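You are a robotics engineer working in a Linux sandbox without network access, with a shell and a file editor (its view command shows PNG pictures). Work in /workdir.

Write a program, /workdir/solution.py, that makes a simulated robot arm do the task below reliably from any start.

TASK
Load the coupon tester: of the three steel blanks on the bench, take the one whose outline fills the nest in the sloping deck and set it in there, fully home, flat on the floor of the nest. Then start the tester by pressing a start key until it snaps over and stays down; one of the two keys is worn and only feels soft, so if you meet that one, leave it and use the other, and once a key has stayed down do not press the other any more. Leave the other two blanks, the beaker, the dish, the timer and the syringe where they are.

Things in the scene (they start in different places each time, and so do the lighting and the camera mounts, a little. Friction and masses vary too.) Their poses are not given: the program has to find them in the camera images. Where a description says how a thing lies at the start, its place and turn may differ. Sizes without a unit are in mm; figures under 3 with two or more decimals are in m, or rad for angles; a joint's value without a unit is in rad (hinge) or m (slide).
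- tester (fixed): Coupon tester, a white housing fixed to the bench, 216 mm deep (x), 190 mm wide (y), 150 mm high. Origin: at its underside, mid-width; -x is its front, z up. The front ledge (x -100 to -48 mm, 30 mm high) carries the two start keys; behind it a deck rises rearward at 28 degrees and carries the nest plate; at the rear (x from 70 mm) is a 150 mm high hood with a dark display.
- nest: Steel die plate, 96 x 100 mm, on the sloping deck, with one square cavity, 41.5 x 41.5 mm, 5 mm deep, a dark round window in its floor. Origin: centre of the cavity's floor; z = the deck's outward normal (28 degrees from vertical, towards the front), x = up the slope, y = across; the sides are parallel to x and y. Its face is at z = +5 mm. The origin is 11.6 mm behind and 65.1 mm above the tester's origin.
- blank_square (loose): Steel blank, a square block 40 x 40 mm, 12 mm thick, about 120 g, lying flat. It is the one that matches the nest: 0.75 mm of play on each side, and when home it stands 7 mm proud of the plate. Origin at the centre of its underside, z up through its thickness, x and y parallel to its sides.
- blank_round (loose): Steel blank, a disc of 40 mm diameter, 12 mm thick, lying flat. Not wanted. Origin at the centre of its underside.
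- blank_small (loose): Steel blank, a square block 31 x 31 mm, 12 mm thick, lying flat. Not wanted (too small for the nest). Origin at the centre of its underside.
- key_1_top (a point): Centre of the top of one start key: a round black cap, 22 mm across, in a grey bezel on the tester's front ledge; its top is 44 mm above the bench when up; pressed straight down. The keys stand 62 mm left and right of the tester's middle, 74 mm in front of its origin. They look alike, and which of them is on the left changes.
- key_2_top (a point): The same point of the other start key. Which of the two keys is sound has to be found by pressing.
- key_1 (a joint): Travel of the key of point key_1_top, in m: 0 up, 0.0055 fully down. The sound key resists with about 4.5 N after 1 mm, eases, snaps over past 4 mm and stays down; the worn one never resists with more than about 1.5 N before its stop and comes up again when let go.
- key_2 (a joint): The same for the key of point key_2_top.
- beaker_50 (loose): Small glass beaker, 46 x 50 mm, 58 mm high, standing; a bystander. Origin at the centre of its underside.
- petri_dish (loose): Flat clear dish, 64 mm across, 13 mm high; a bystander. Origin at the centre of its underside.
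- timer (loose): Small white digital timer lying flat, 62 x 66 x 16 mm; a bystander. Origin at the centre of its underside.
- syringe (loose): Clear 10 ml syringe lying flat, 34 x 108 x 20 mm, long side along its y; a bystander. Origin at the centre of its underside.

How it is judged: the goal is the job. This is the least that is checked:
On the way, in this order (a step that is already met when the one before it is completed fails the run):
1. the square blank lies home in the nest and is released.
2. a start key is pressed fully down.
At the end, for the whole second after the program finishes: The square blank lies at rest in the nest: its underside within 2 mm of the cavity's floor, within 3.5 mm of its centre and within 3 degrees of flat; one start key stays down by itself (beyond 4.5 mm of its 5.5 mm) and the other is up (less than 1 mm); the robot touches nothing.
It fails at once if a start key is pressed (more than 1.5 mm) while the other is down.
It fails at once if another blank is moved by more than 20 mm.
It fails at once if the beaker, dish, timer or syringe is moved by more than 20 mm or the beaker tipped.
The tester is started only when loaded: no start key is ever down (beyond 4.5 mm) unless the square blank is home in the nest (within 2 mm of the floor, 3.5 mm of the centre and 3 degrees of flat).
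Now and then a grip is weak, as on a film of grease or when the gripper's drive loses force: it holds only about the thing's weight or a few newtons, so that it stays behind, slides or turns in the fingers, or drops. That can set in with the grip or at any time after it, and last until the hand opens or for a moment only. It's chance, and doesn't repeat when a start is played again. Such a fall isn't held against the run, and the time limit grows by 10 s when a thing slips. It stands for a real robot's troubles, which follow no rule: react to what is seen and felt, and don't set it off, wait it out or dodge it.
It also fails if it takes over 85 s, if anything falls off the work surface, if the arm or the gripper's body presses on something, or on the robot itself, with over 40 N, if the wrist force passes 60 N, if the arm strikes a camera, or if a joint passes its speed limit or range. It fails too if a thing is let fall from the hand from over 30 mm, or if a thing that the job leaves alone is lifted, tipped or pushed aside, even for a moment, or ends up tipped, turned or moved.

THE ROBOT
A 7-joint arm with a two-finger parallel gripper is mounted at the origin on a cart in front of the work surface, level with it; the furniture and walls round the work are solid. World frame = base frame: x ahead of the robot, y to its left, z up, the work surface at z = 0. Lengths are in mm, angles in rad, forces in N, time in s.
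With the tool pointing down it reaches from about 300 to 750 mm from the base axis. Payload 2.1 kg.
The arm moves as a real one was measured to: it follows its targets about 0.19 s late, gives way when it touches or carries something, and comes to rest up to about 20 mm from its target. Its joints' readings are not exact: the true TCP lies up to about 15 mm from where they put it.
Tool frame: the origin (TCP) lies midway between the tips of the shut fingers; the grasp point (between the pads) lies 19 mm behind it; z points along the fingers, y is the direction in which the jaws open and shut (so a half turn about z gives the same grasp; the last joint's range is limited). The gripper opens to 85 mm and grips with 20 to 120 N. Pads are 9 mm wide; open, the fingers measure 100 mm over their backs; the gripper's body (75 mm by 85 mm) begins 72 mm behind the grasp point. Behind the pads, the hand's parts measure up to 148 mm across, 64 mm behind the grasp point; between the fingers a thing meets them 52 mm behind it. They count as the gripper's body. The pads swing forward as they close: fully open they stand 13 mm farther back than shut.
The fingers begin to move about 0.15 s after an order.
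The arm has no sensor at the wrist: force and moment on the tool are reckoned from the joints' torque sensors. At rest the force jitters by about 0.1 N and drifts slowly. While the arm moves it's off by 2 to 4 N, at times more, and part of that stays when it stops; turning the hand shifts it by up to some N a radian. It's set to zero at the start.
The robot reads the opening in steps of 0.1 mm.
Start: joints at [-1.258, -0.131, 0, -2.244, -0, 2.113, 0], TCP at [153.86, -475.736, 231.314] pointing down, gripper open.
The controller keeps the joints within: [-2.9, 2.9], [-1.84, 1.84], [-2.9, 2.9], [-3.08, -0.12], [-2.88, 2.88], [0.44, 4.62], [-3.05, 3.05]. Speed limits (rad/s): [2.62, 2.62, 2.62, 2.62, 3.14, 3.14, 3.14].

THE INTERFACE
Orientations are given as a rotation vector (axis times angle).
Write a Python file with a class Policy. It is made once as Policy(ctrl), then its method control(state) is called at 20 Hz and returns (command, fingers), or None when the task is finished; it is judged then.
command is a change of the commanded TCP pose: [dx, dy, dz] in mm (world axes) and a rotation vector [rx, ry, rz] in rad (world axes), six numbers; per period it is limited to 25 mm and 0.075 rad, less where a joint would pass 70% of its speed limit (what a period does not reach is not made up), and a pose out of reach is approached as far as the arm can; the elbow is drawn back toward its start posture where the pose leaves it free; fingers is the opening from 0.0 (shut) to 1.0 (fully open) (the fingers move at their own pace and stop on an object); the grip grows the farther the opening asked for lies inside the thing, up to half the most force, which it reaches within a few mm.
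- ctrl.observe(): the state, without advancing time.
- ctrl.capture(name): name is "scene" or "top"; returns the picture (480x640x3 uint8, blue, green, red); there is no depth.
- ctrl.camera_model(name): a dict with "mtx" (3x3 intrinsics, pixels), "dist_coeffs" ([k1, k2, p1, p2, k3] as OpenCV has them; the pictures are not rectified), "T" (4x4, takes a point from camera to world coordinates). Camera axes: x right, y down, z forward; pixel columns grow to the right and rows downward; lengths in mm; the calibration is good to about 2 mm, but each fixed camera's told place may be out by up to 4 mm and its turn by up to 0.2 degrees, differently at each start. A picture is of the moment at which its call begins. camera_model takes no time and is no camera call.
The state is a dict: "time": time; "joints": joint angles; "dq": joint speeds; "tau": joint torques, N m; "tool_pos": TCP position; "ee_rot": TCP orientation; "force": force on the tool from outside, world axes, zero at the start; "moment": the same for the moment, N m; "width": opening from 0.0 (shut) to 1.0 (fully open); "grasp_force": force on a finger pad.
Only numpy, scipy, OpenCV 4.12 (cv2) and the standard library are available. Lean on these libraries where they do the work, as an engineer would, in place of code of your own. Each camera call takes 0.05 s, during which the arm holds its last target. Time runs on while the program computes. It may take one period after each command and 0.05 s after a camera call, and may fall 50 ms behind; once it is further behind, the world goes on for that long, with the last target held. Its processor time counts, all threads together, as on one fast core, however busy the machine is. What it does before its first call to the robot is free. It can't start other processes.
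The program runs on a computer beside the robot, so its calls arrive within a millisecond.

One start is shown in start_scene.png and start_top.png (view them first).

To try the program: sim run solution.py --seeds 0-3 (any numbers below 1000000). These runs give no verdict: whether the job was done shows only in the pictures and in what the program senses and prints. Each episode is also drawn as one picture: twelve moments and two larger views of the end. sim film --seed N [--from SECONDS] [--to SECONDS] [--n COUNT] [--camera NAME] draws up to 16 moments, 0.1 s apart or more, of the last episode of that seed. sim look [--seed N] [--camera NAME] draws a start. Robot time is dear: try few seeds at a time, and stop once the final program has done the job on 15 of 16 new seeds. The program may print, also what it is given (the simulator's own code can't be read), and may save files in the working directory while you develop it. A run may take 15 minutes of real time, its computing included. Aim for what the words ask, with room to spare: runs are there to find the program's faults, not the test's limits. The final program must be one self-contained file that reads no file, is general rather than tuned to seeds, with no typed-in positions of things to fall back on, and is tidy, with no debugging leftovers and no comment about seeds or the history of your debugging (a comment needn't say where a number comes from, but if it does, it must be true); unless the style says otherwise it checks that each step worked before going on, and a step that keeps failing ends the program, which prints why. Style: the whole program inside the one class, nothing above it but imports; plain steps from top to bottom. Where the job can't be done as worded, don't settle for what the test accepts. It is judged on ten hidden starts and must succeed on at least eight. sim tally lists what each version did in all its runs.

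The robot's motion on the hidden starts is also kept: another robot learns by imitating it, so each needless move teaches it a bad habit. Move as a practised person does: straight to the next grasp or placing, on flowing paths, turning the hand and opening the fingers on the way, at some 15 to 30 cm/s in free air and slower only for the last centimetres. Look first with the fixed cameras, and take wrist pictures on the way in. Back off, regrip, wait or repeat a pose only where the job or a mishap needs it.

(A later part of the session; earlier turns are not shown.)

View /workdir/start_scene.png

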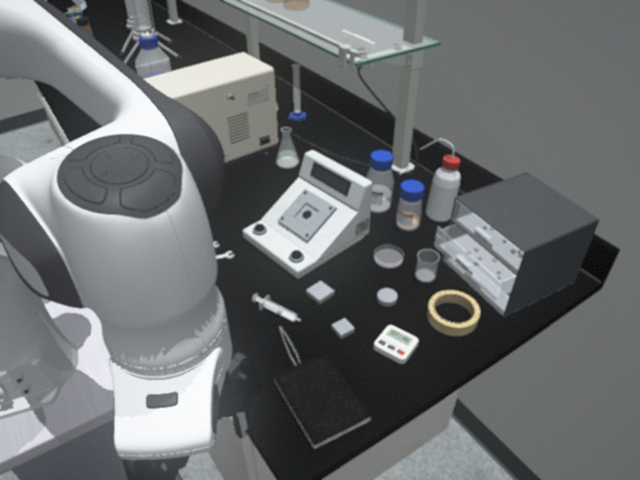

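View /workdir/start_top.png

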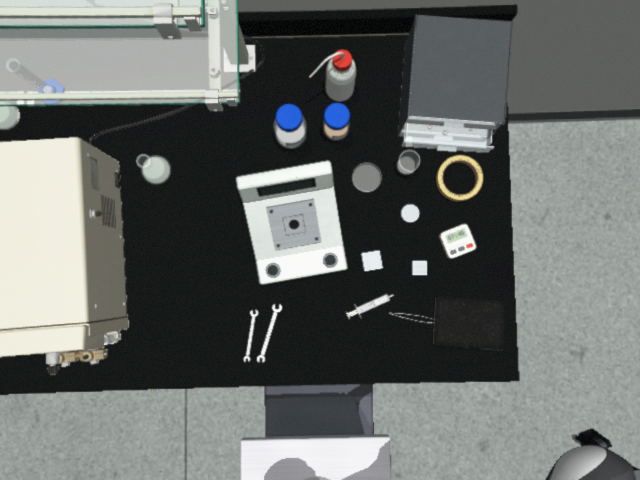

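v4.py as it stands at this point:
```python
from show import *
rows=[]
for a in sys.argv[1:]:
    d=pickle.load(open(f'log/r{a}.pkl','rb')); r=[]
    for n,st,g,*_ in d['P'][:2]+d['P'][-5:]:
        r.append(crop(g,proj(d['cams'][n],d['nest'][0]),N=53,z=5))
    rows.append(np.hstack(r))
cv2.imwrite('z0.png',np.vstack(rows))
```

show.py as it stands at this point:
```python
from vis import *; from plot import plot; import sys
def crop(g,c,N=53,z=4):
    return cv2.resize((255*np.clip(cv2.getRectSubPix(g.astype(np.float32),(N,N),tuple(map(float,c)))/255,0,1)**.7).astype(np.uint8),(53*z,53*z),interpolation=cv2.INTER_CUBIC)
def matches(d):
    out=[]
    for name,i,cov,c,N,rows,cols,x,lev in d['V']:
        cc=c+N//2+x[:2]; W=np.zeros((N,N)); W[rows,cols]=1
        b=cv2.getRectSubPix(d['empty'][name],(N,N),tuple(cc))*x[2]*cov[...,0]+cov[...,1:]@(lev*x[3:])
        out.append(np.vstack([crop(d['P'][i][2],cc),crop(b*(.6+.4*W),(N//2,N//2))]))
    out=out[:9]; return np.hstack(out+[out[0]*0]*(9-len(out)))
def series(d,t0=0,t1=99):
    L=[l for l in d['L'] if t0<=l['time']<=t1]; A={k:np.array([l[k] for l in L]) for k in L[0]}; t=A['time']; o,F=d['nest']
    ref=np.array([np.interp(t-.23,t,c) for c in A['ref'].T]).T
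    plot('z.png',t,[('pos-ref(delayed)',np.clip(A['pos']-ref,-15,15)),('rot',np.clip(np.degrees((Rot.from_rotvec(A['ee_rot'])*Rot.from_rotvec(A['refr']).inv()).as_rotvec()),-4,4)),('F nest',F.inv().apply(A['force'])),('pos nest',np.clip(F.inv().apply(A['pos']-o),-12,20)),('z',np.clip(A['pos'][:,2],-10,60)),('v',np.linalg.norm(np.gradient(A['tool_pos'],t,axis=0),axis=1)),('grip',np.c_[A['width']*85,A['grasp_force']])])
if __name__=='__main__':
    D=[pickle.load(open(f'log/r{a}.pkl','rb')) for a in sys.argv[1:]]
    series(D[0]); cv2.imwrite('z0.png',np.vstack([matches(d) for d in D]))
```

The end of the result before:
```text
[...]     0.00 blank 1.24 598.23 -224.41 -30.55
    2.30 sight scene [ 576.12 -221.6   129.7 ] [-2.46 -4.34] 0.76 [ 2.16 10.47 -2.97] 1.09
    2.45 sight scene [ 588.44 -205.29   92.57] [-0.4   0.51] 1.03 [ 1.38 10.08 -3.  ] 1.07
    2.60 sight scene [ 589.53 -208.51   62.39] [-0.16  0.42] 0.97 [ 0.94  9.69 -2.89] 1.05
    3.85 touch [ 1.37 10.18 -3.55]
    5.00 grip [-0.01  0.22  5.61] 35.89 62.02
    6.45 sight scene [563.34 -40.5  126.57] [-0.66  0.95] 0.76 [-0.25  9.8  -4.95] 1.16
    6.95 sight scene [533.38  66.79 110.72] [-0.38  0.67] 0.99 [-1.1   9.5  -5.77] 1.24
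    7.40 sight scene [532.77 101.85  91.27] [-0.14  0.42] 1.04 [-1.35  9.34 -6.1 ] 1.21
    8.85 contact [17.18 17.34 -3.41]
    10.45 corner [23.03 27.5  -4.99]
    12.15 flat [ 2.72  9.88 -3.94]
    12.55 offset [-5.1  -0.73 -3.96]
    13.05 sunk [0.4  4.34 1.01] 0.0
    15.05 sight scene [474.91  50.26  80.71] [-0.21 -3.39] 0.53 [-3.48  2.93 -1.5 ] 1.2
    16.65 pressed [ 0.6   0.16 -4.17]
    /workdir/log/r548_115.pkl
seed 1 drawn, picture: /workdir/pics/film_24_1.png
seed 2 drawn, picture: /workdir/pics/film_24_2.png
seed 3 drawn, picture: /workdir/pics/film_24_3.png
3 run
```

```bash
cd /workdir; python3 v4.py 591_134 584_174 548_115; cp z0.png z1.png; python3 show.py 548_115 591_134 584_174
```

View /workdir/z.png

View /workdir/z0.png

View /workdir/z1.png

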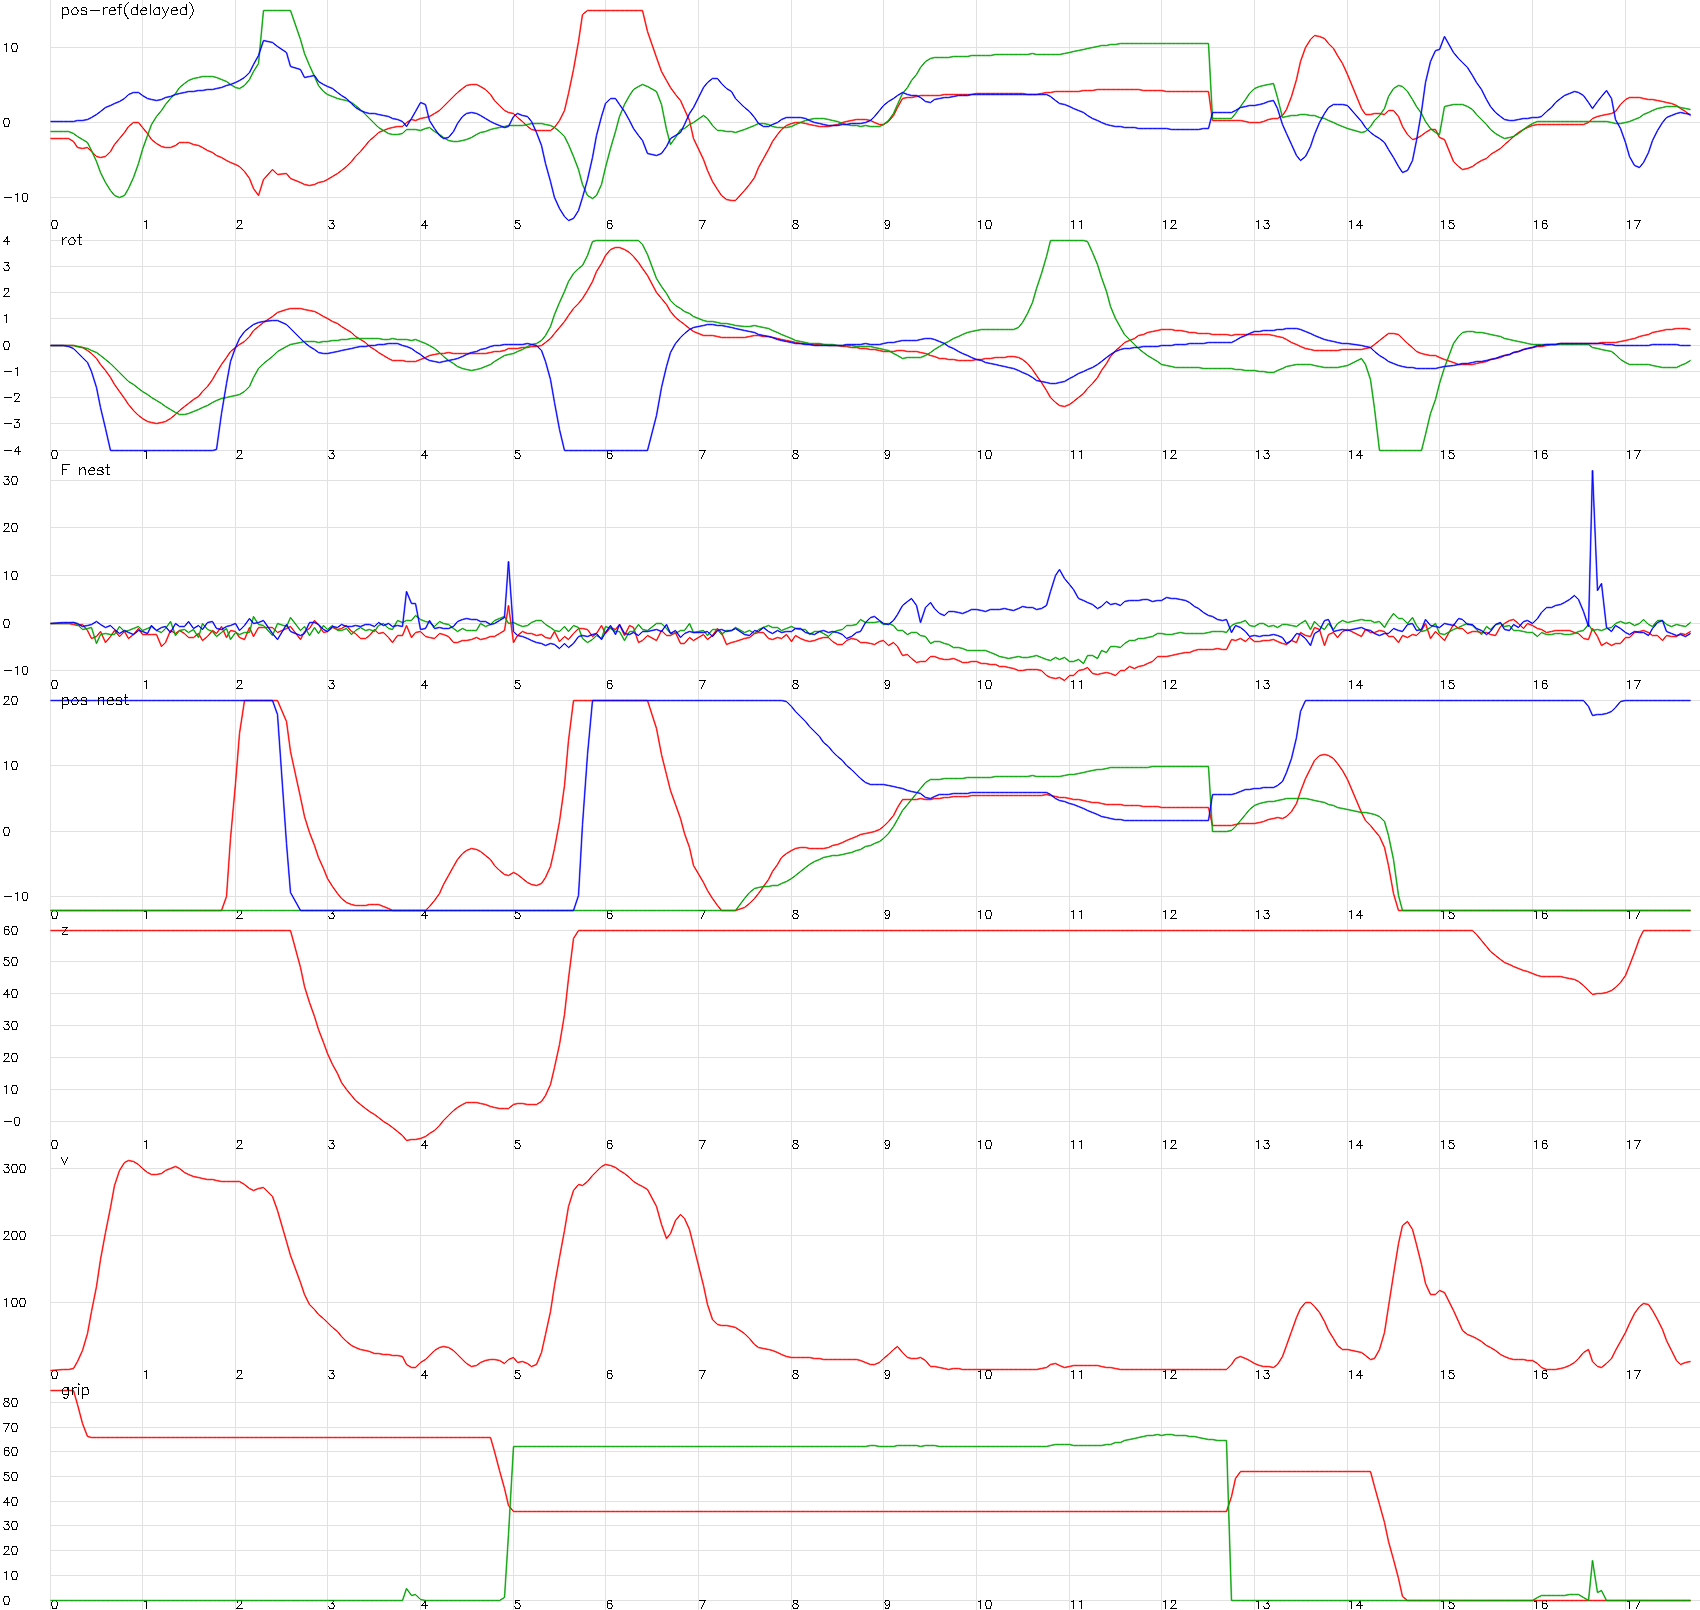

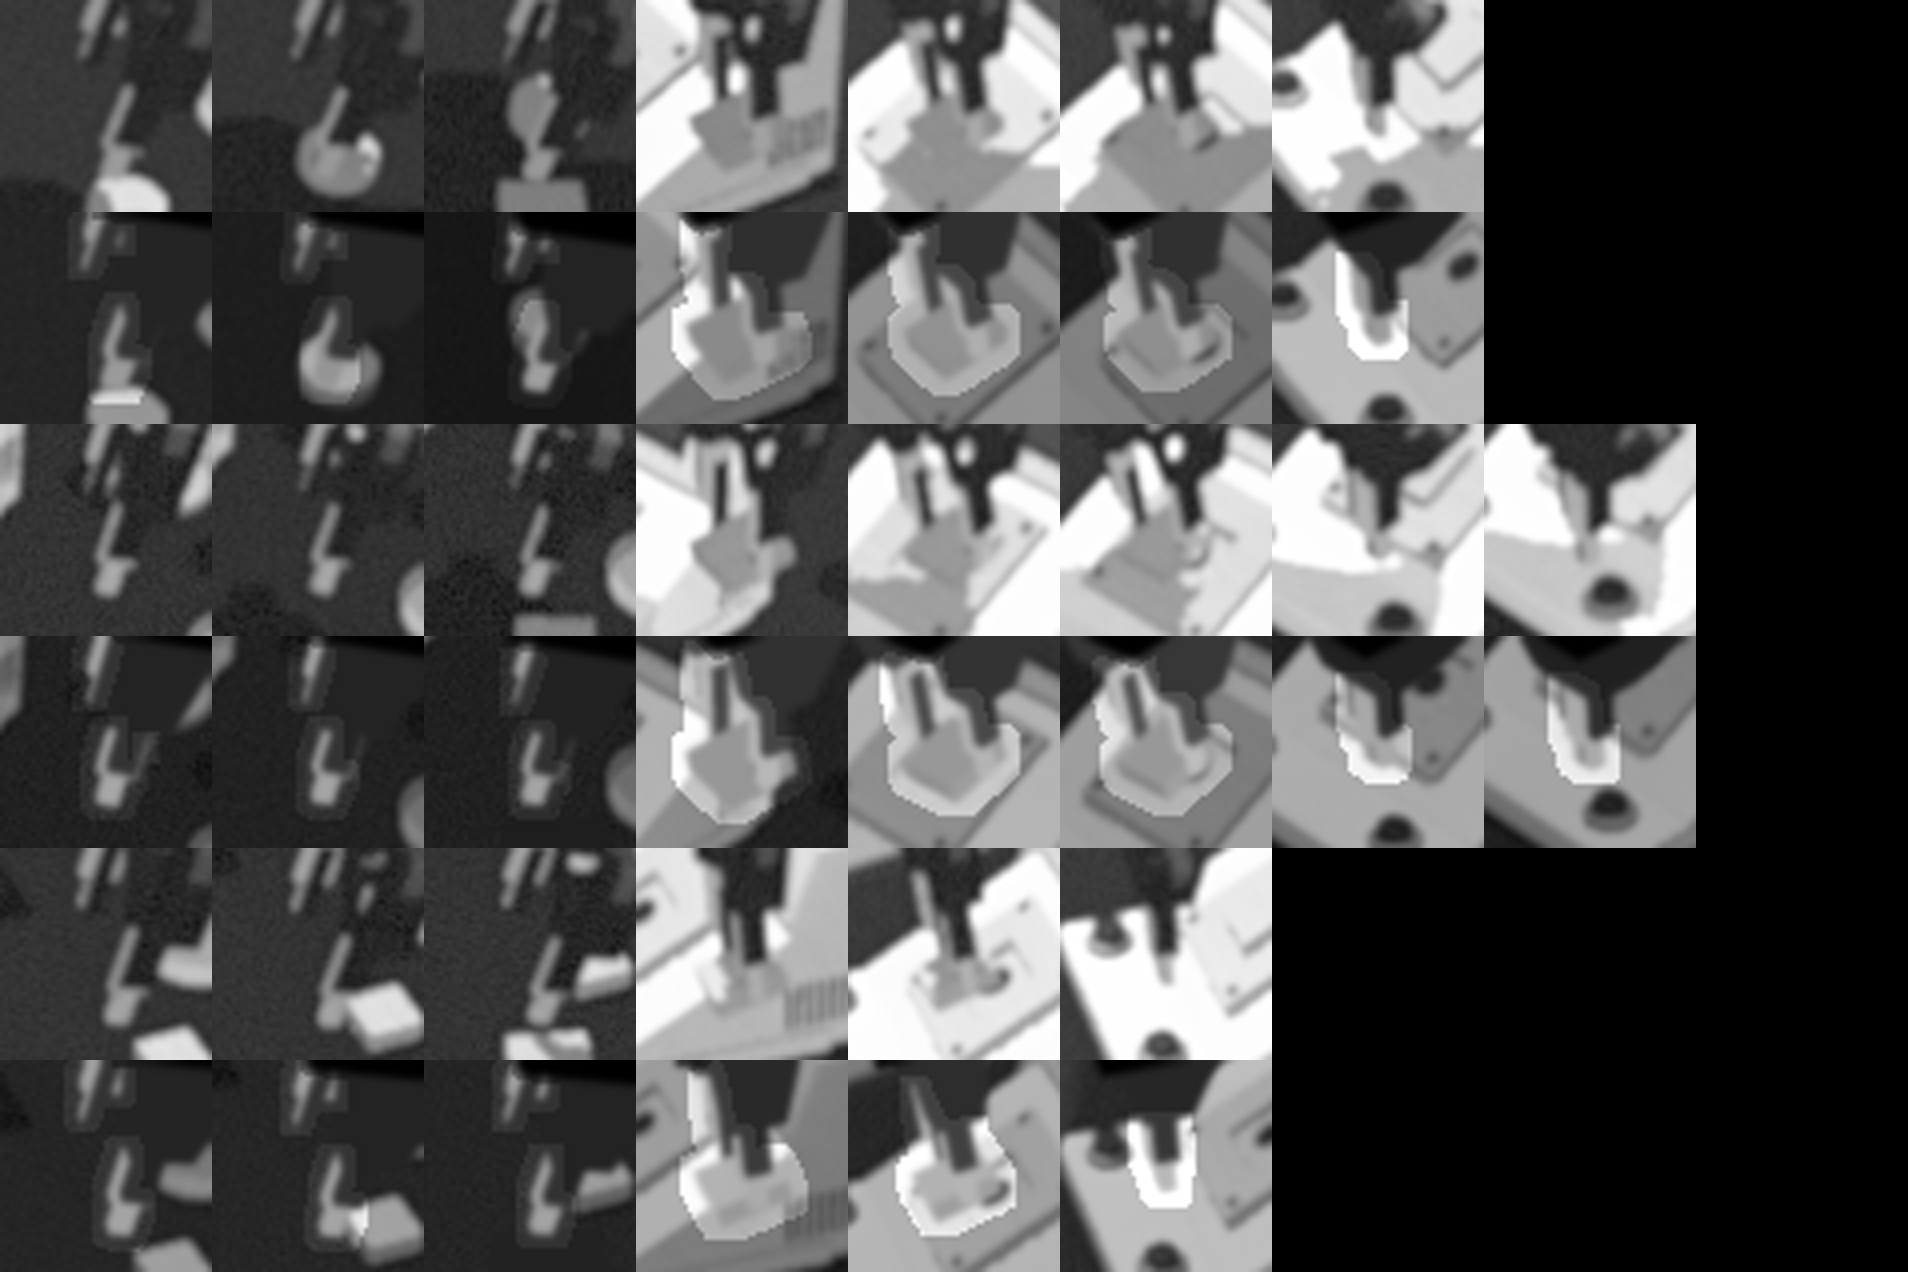

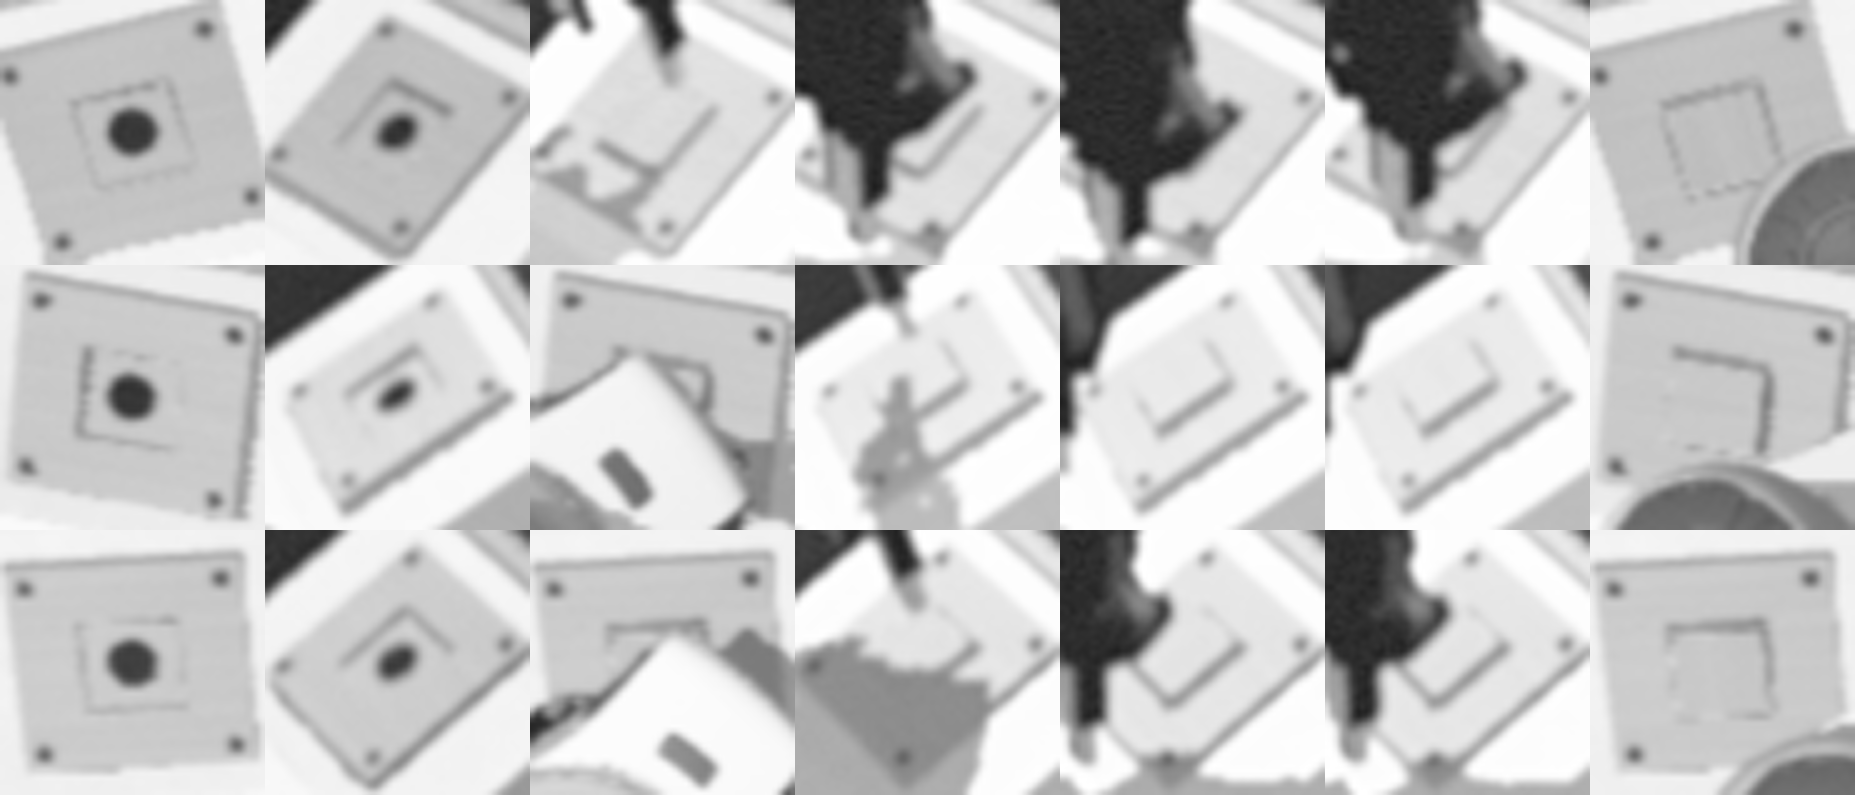

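```bash
cd /workdir; cat > v5.py <<'E'
from show import *
rows=[]
for a in sys.argv[1:]:
    d=pickle.load(open(f'log/r{a}.pkl','rb')); r=[]
    tp=[t for t,n in d['N'] if n[0]=='pressed'][0]
    L=[l for l in d['L'] if tp-1.3<l['time']<tp+.5]
    print(a); print(np.array([l['pos'][2]-44 for l in L]).round(1)); print(np.array([l['force'][2] for l in L]).round(1)); print(np.array([l['grasp_force'] for l in L]).round(1))
    for k in (-62,62):
      for n,st,g,*_ in [d['P'][1]]+[p for p in d['P'] if p[0]=='scene'][-3::2]:
        r.append(crop(g,proj(d['cams'][n],d['tester'][0]+d['tester'][1].apply([-74,k,40])),N=27,z=5))
    rows.append(np.hstack(r))
cv2.imwrite('z0.png',np.vstack(rows))
E
python3 v5.py 591_134 584_174 548_115
```

View /workdir/z0.png

```text
591_134
[13.7 12.3 11.1 10.1  9.2  8.4  7.5  6.7  5.8  4.9  4.1  3.2  2.4  1.7  1.5  1.5  1.5  1.5  1.5  1.4  1.2  0.9  0.5 -0.  -0.9 -2.4 -4.3 -3.7 -3.8 -3.4 -3.  -2.2 -0.7
  1.6  4.8  8.6]
[-0.   0.7  0.2 -0.5 -0.6 -1.   0.   0.1 -0.5 -0.5 -1.3 -0.2  0.5  2.7  4.3  4.1  4.5  4.5  4.4  4.7  5.2  5.8  5.7  6.   5.1  2.1 37.7  2.7  7.6  0.5 -0.3 -0.5 -0.9
  0.1 -1.7 -0.3]
[ 0.   0.   0.   0.   0.   0.   0.   0.   0.   0.   0.   0.   0.   0.9  1.6  1.6  1.6  1.6  1.6  1.7  2.   2.2  2.3  2.2  1.5  0.  20.5  0.   3.   0.   0.   0.   0.
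  0.   0.   0. ]
584_174
[13.2 11.   9.1  7.7  6.6  5.8  5.2  4.7  4.3  3.9  3.4  2.9  2.4  2.2  2.1  2.1  2.   1.8  1.6  1.4  0.9  0.2 -0.9 -2.9 -3.1 -3.2 -3.2 -3.1 -2.7 -2.2 -1.4  0.1  2.3
  5.5  9.5]
[-0.2  0.5  1.9  2.2  2.6  3.   2.3  1.6  1.8  1.   0.7  1.2  4.   5.1  5.8  6.1  6.2  6.2  6.7  6.4  6.1  5.1  2.   0.7  3.9 11.9 11.3  9.1  0.4 -0.5 -1.6 -1.6 -0.4
 -1.1 -4.1]
[0.  0.  0.  0.  0.  0.  0.  0.  0.  0.  0.  0.  1.4 1.7 1.7 1.8 2.  2.1 2.2 2.3 2.2 1.8 0.6 0.1 0.7 5.6 5.  4.4 0.  0.  0.  0.  0.  0.  0. ]
548_115
[17.1 14.7 12.7 10.8  9.3  7.9  6.7  5.8  5.1  4.5  4.   3.5  3.   2.4  1.8  1.4  1.4  1.4  1.4  1.3  1.2  0.9  0.4 -0.2 -1.2 -2.8 -4.2 -3.9 -3.8 -3.5 -3.  -2.1 -0.5
  1.9  5.   8.8]
[-1.2 -1.7 -2.3 -3.  -2.7 -1.5 -0.2 -1.2 -1.   0.1 -0.8 -0.3  0.4 -0.2  0.3  1.4  2.   2.1  2.4  2.6  3.   3.7  4.2  3.3  0.6 -2.3 27.9  4.7  5.1 -2.7 -3.7 -2.5 -3.
 -3.1 -3.6 -2.4]
[ 0.   0.   0.   0.   0.   0.   0.   0.   0.   0.   0.   0.   0.   0.   1.   1.7  1.7  1.7  1.7  1.8  2.   2.2  2.3  2.   1.1  0.  15.9  3.2  3.7  0.   0.   0.   0.
  0.   0.   0. ]
```

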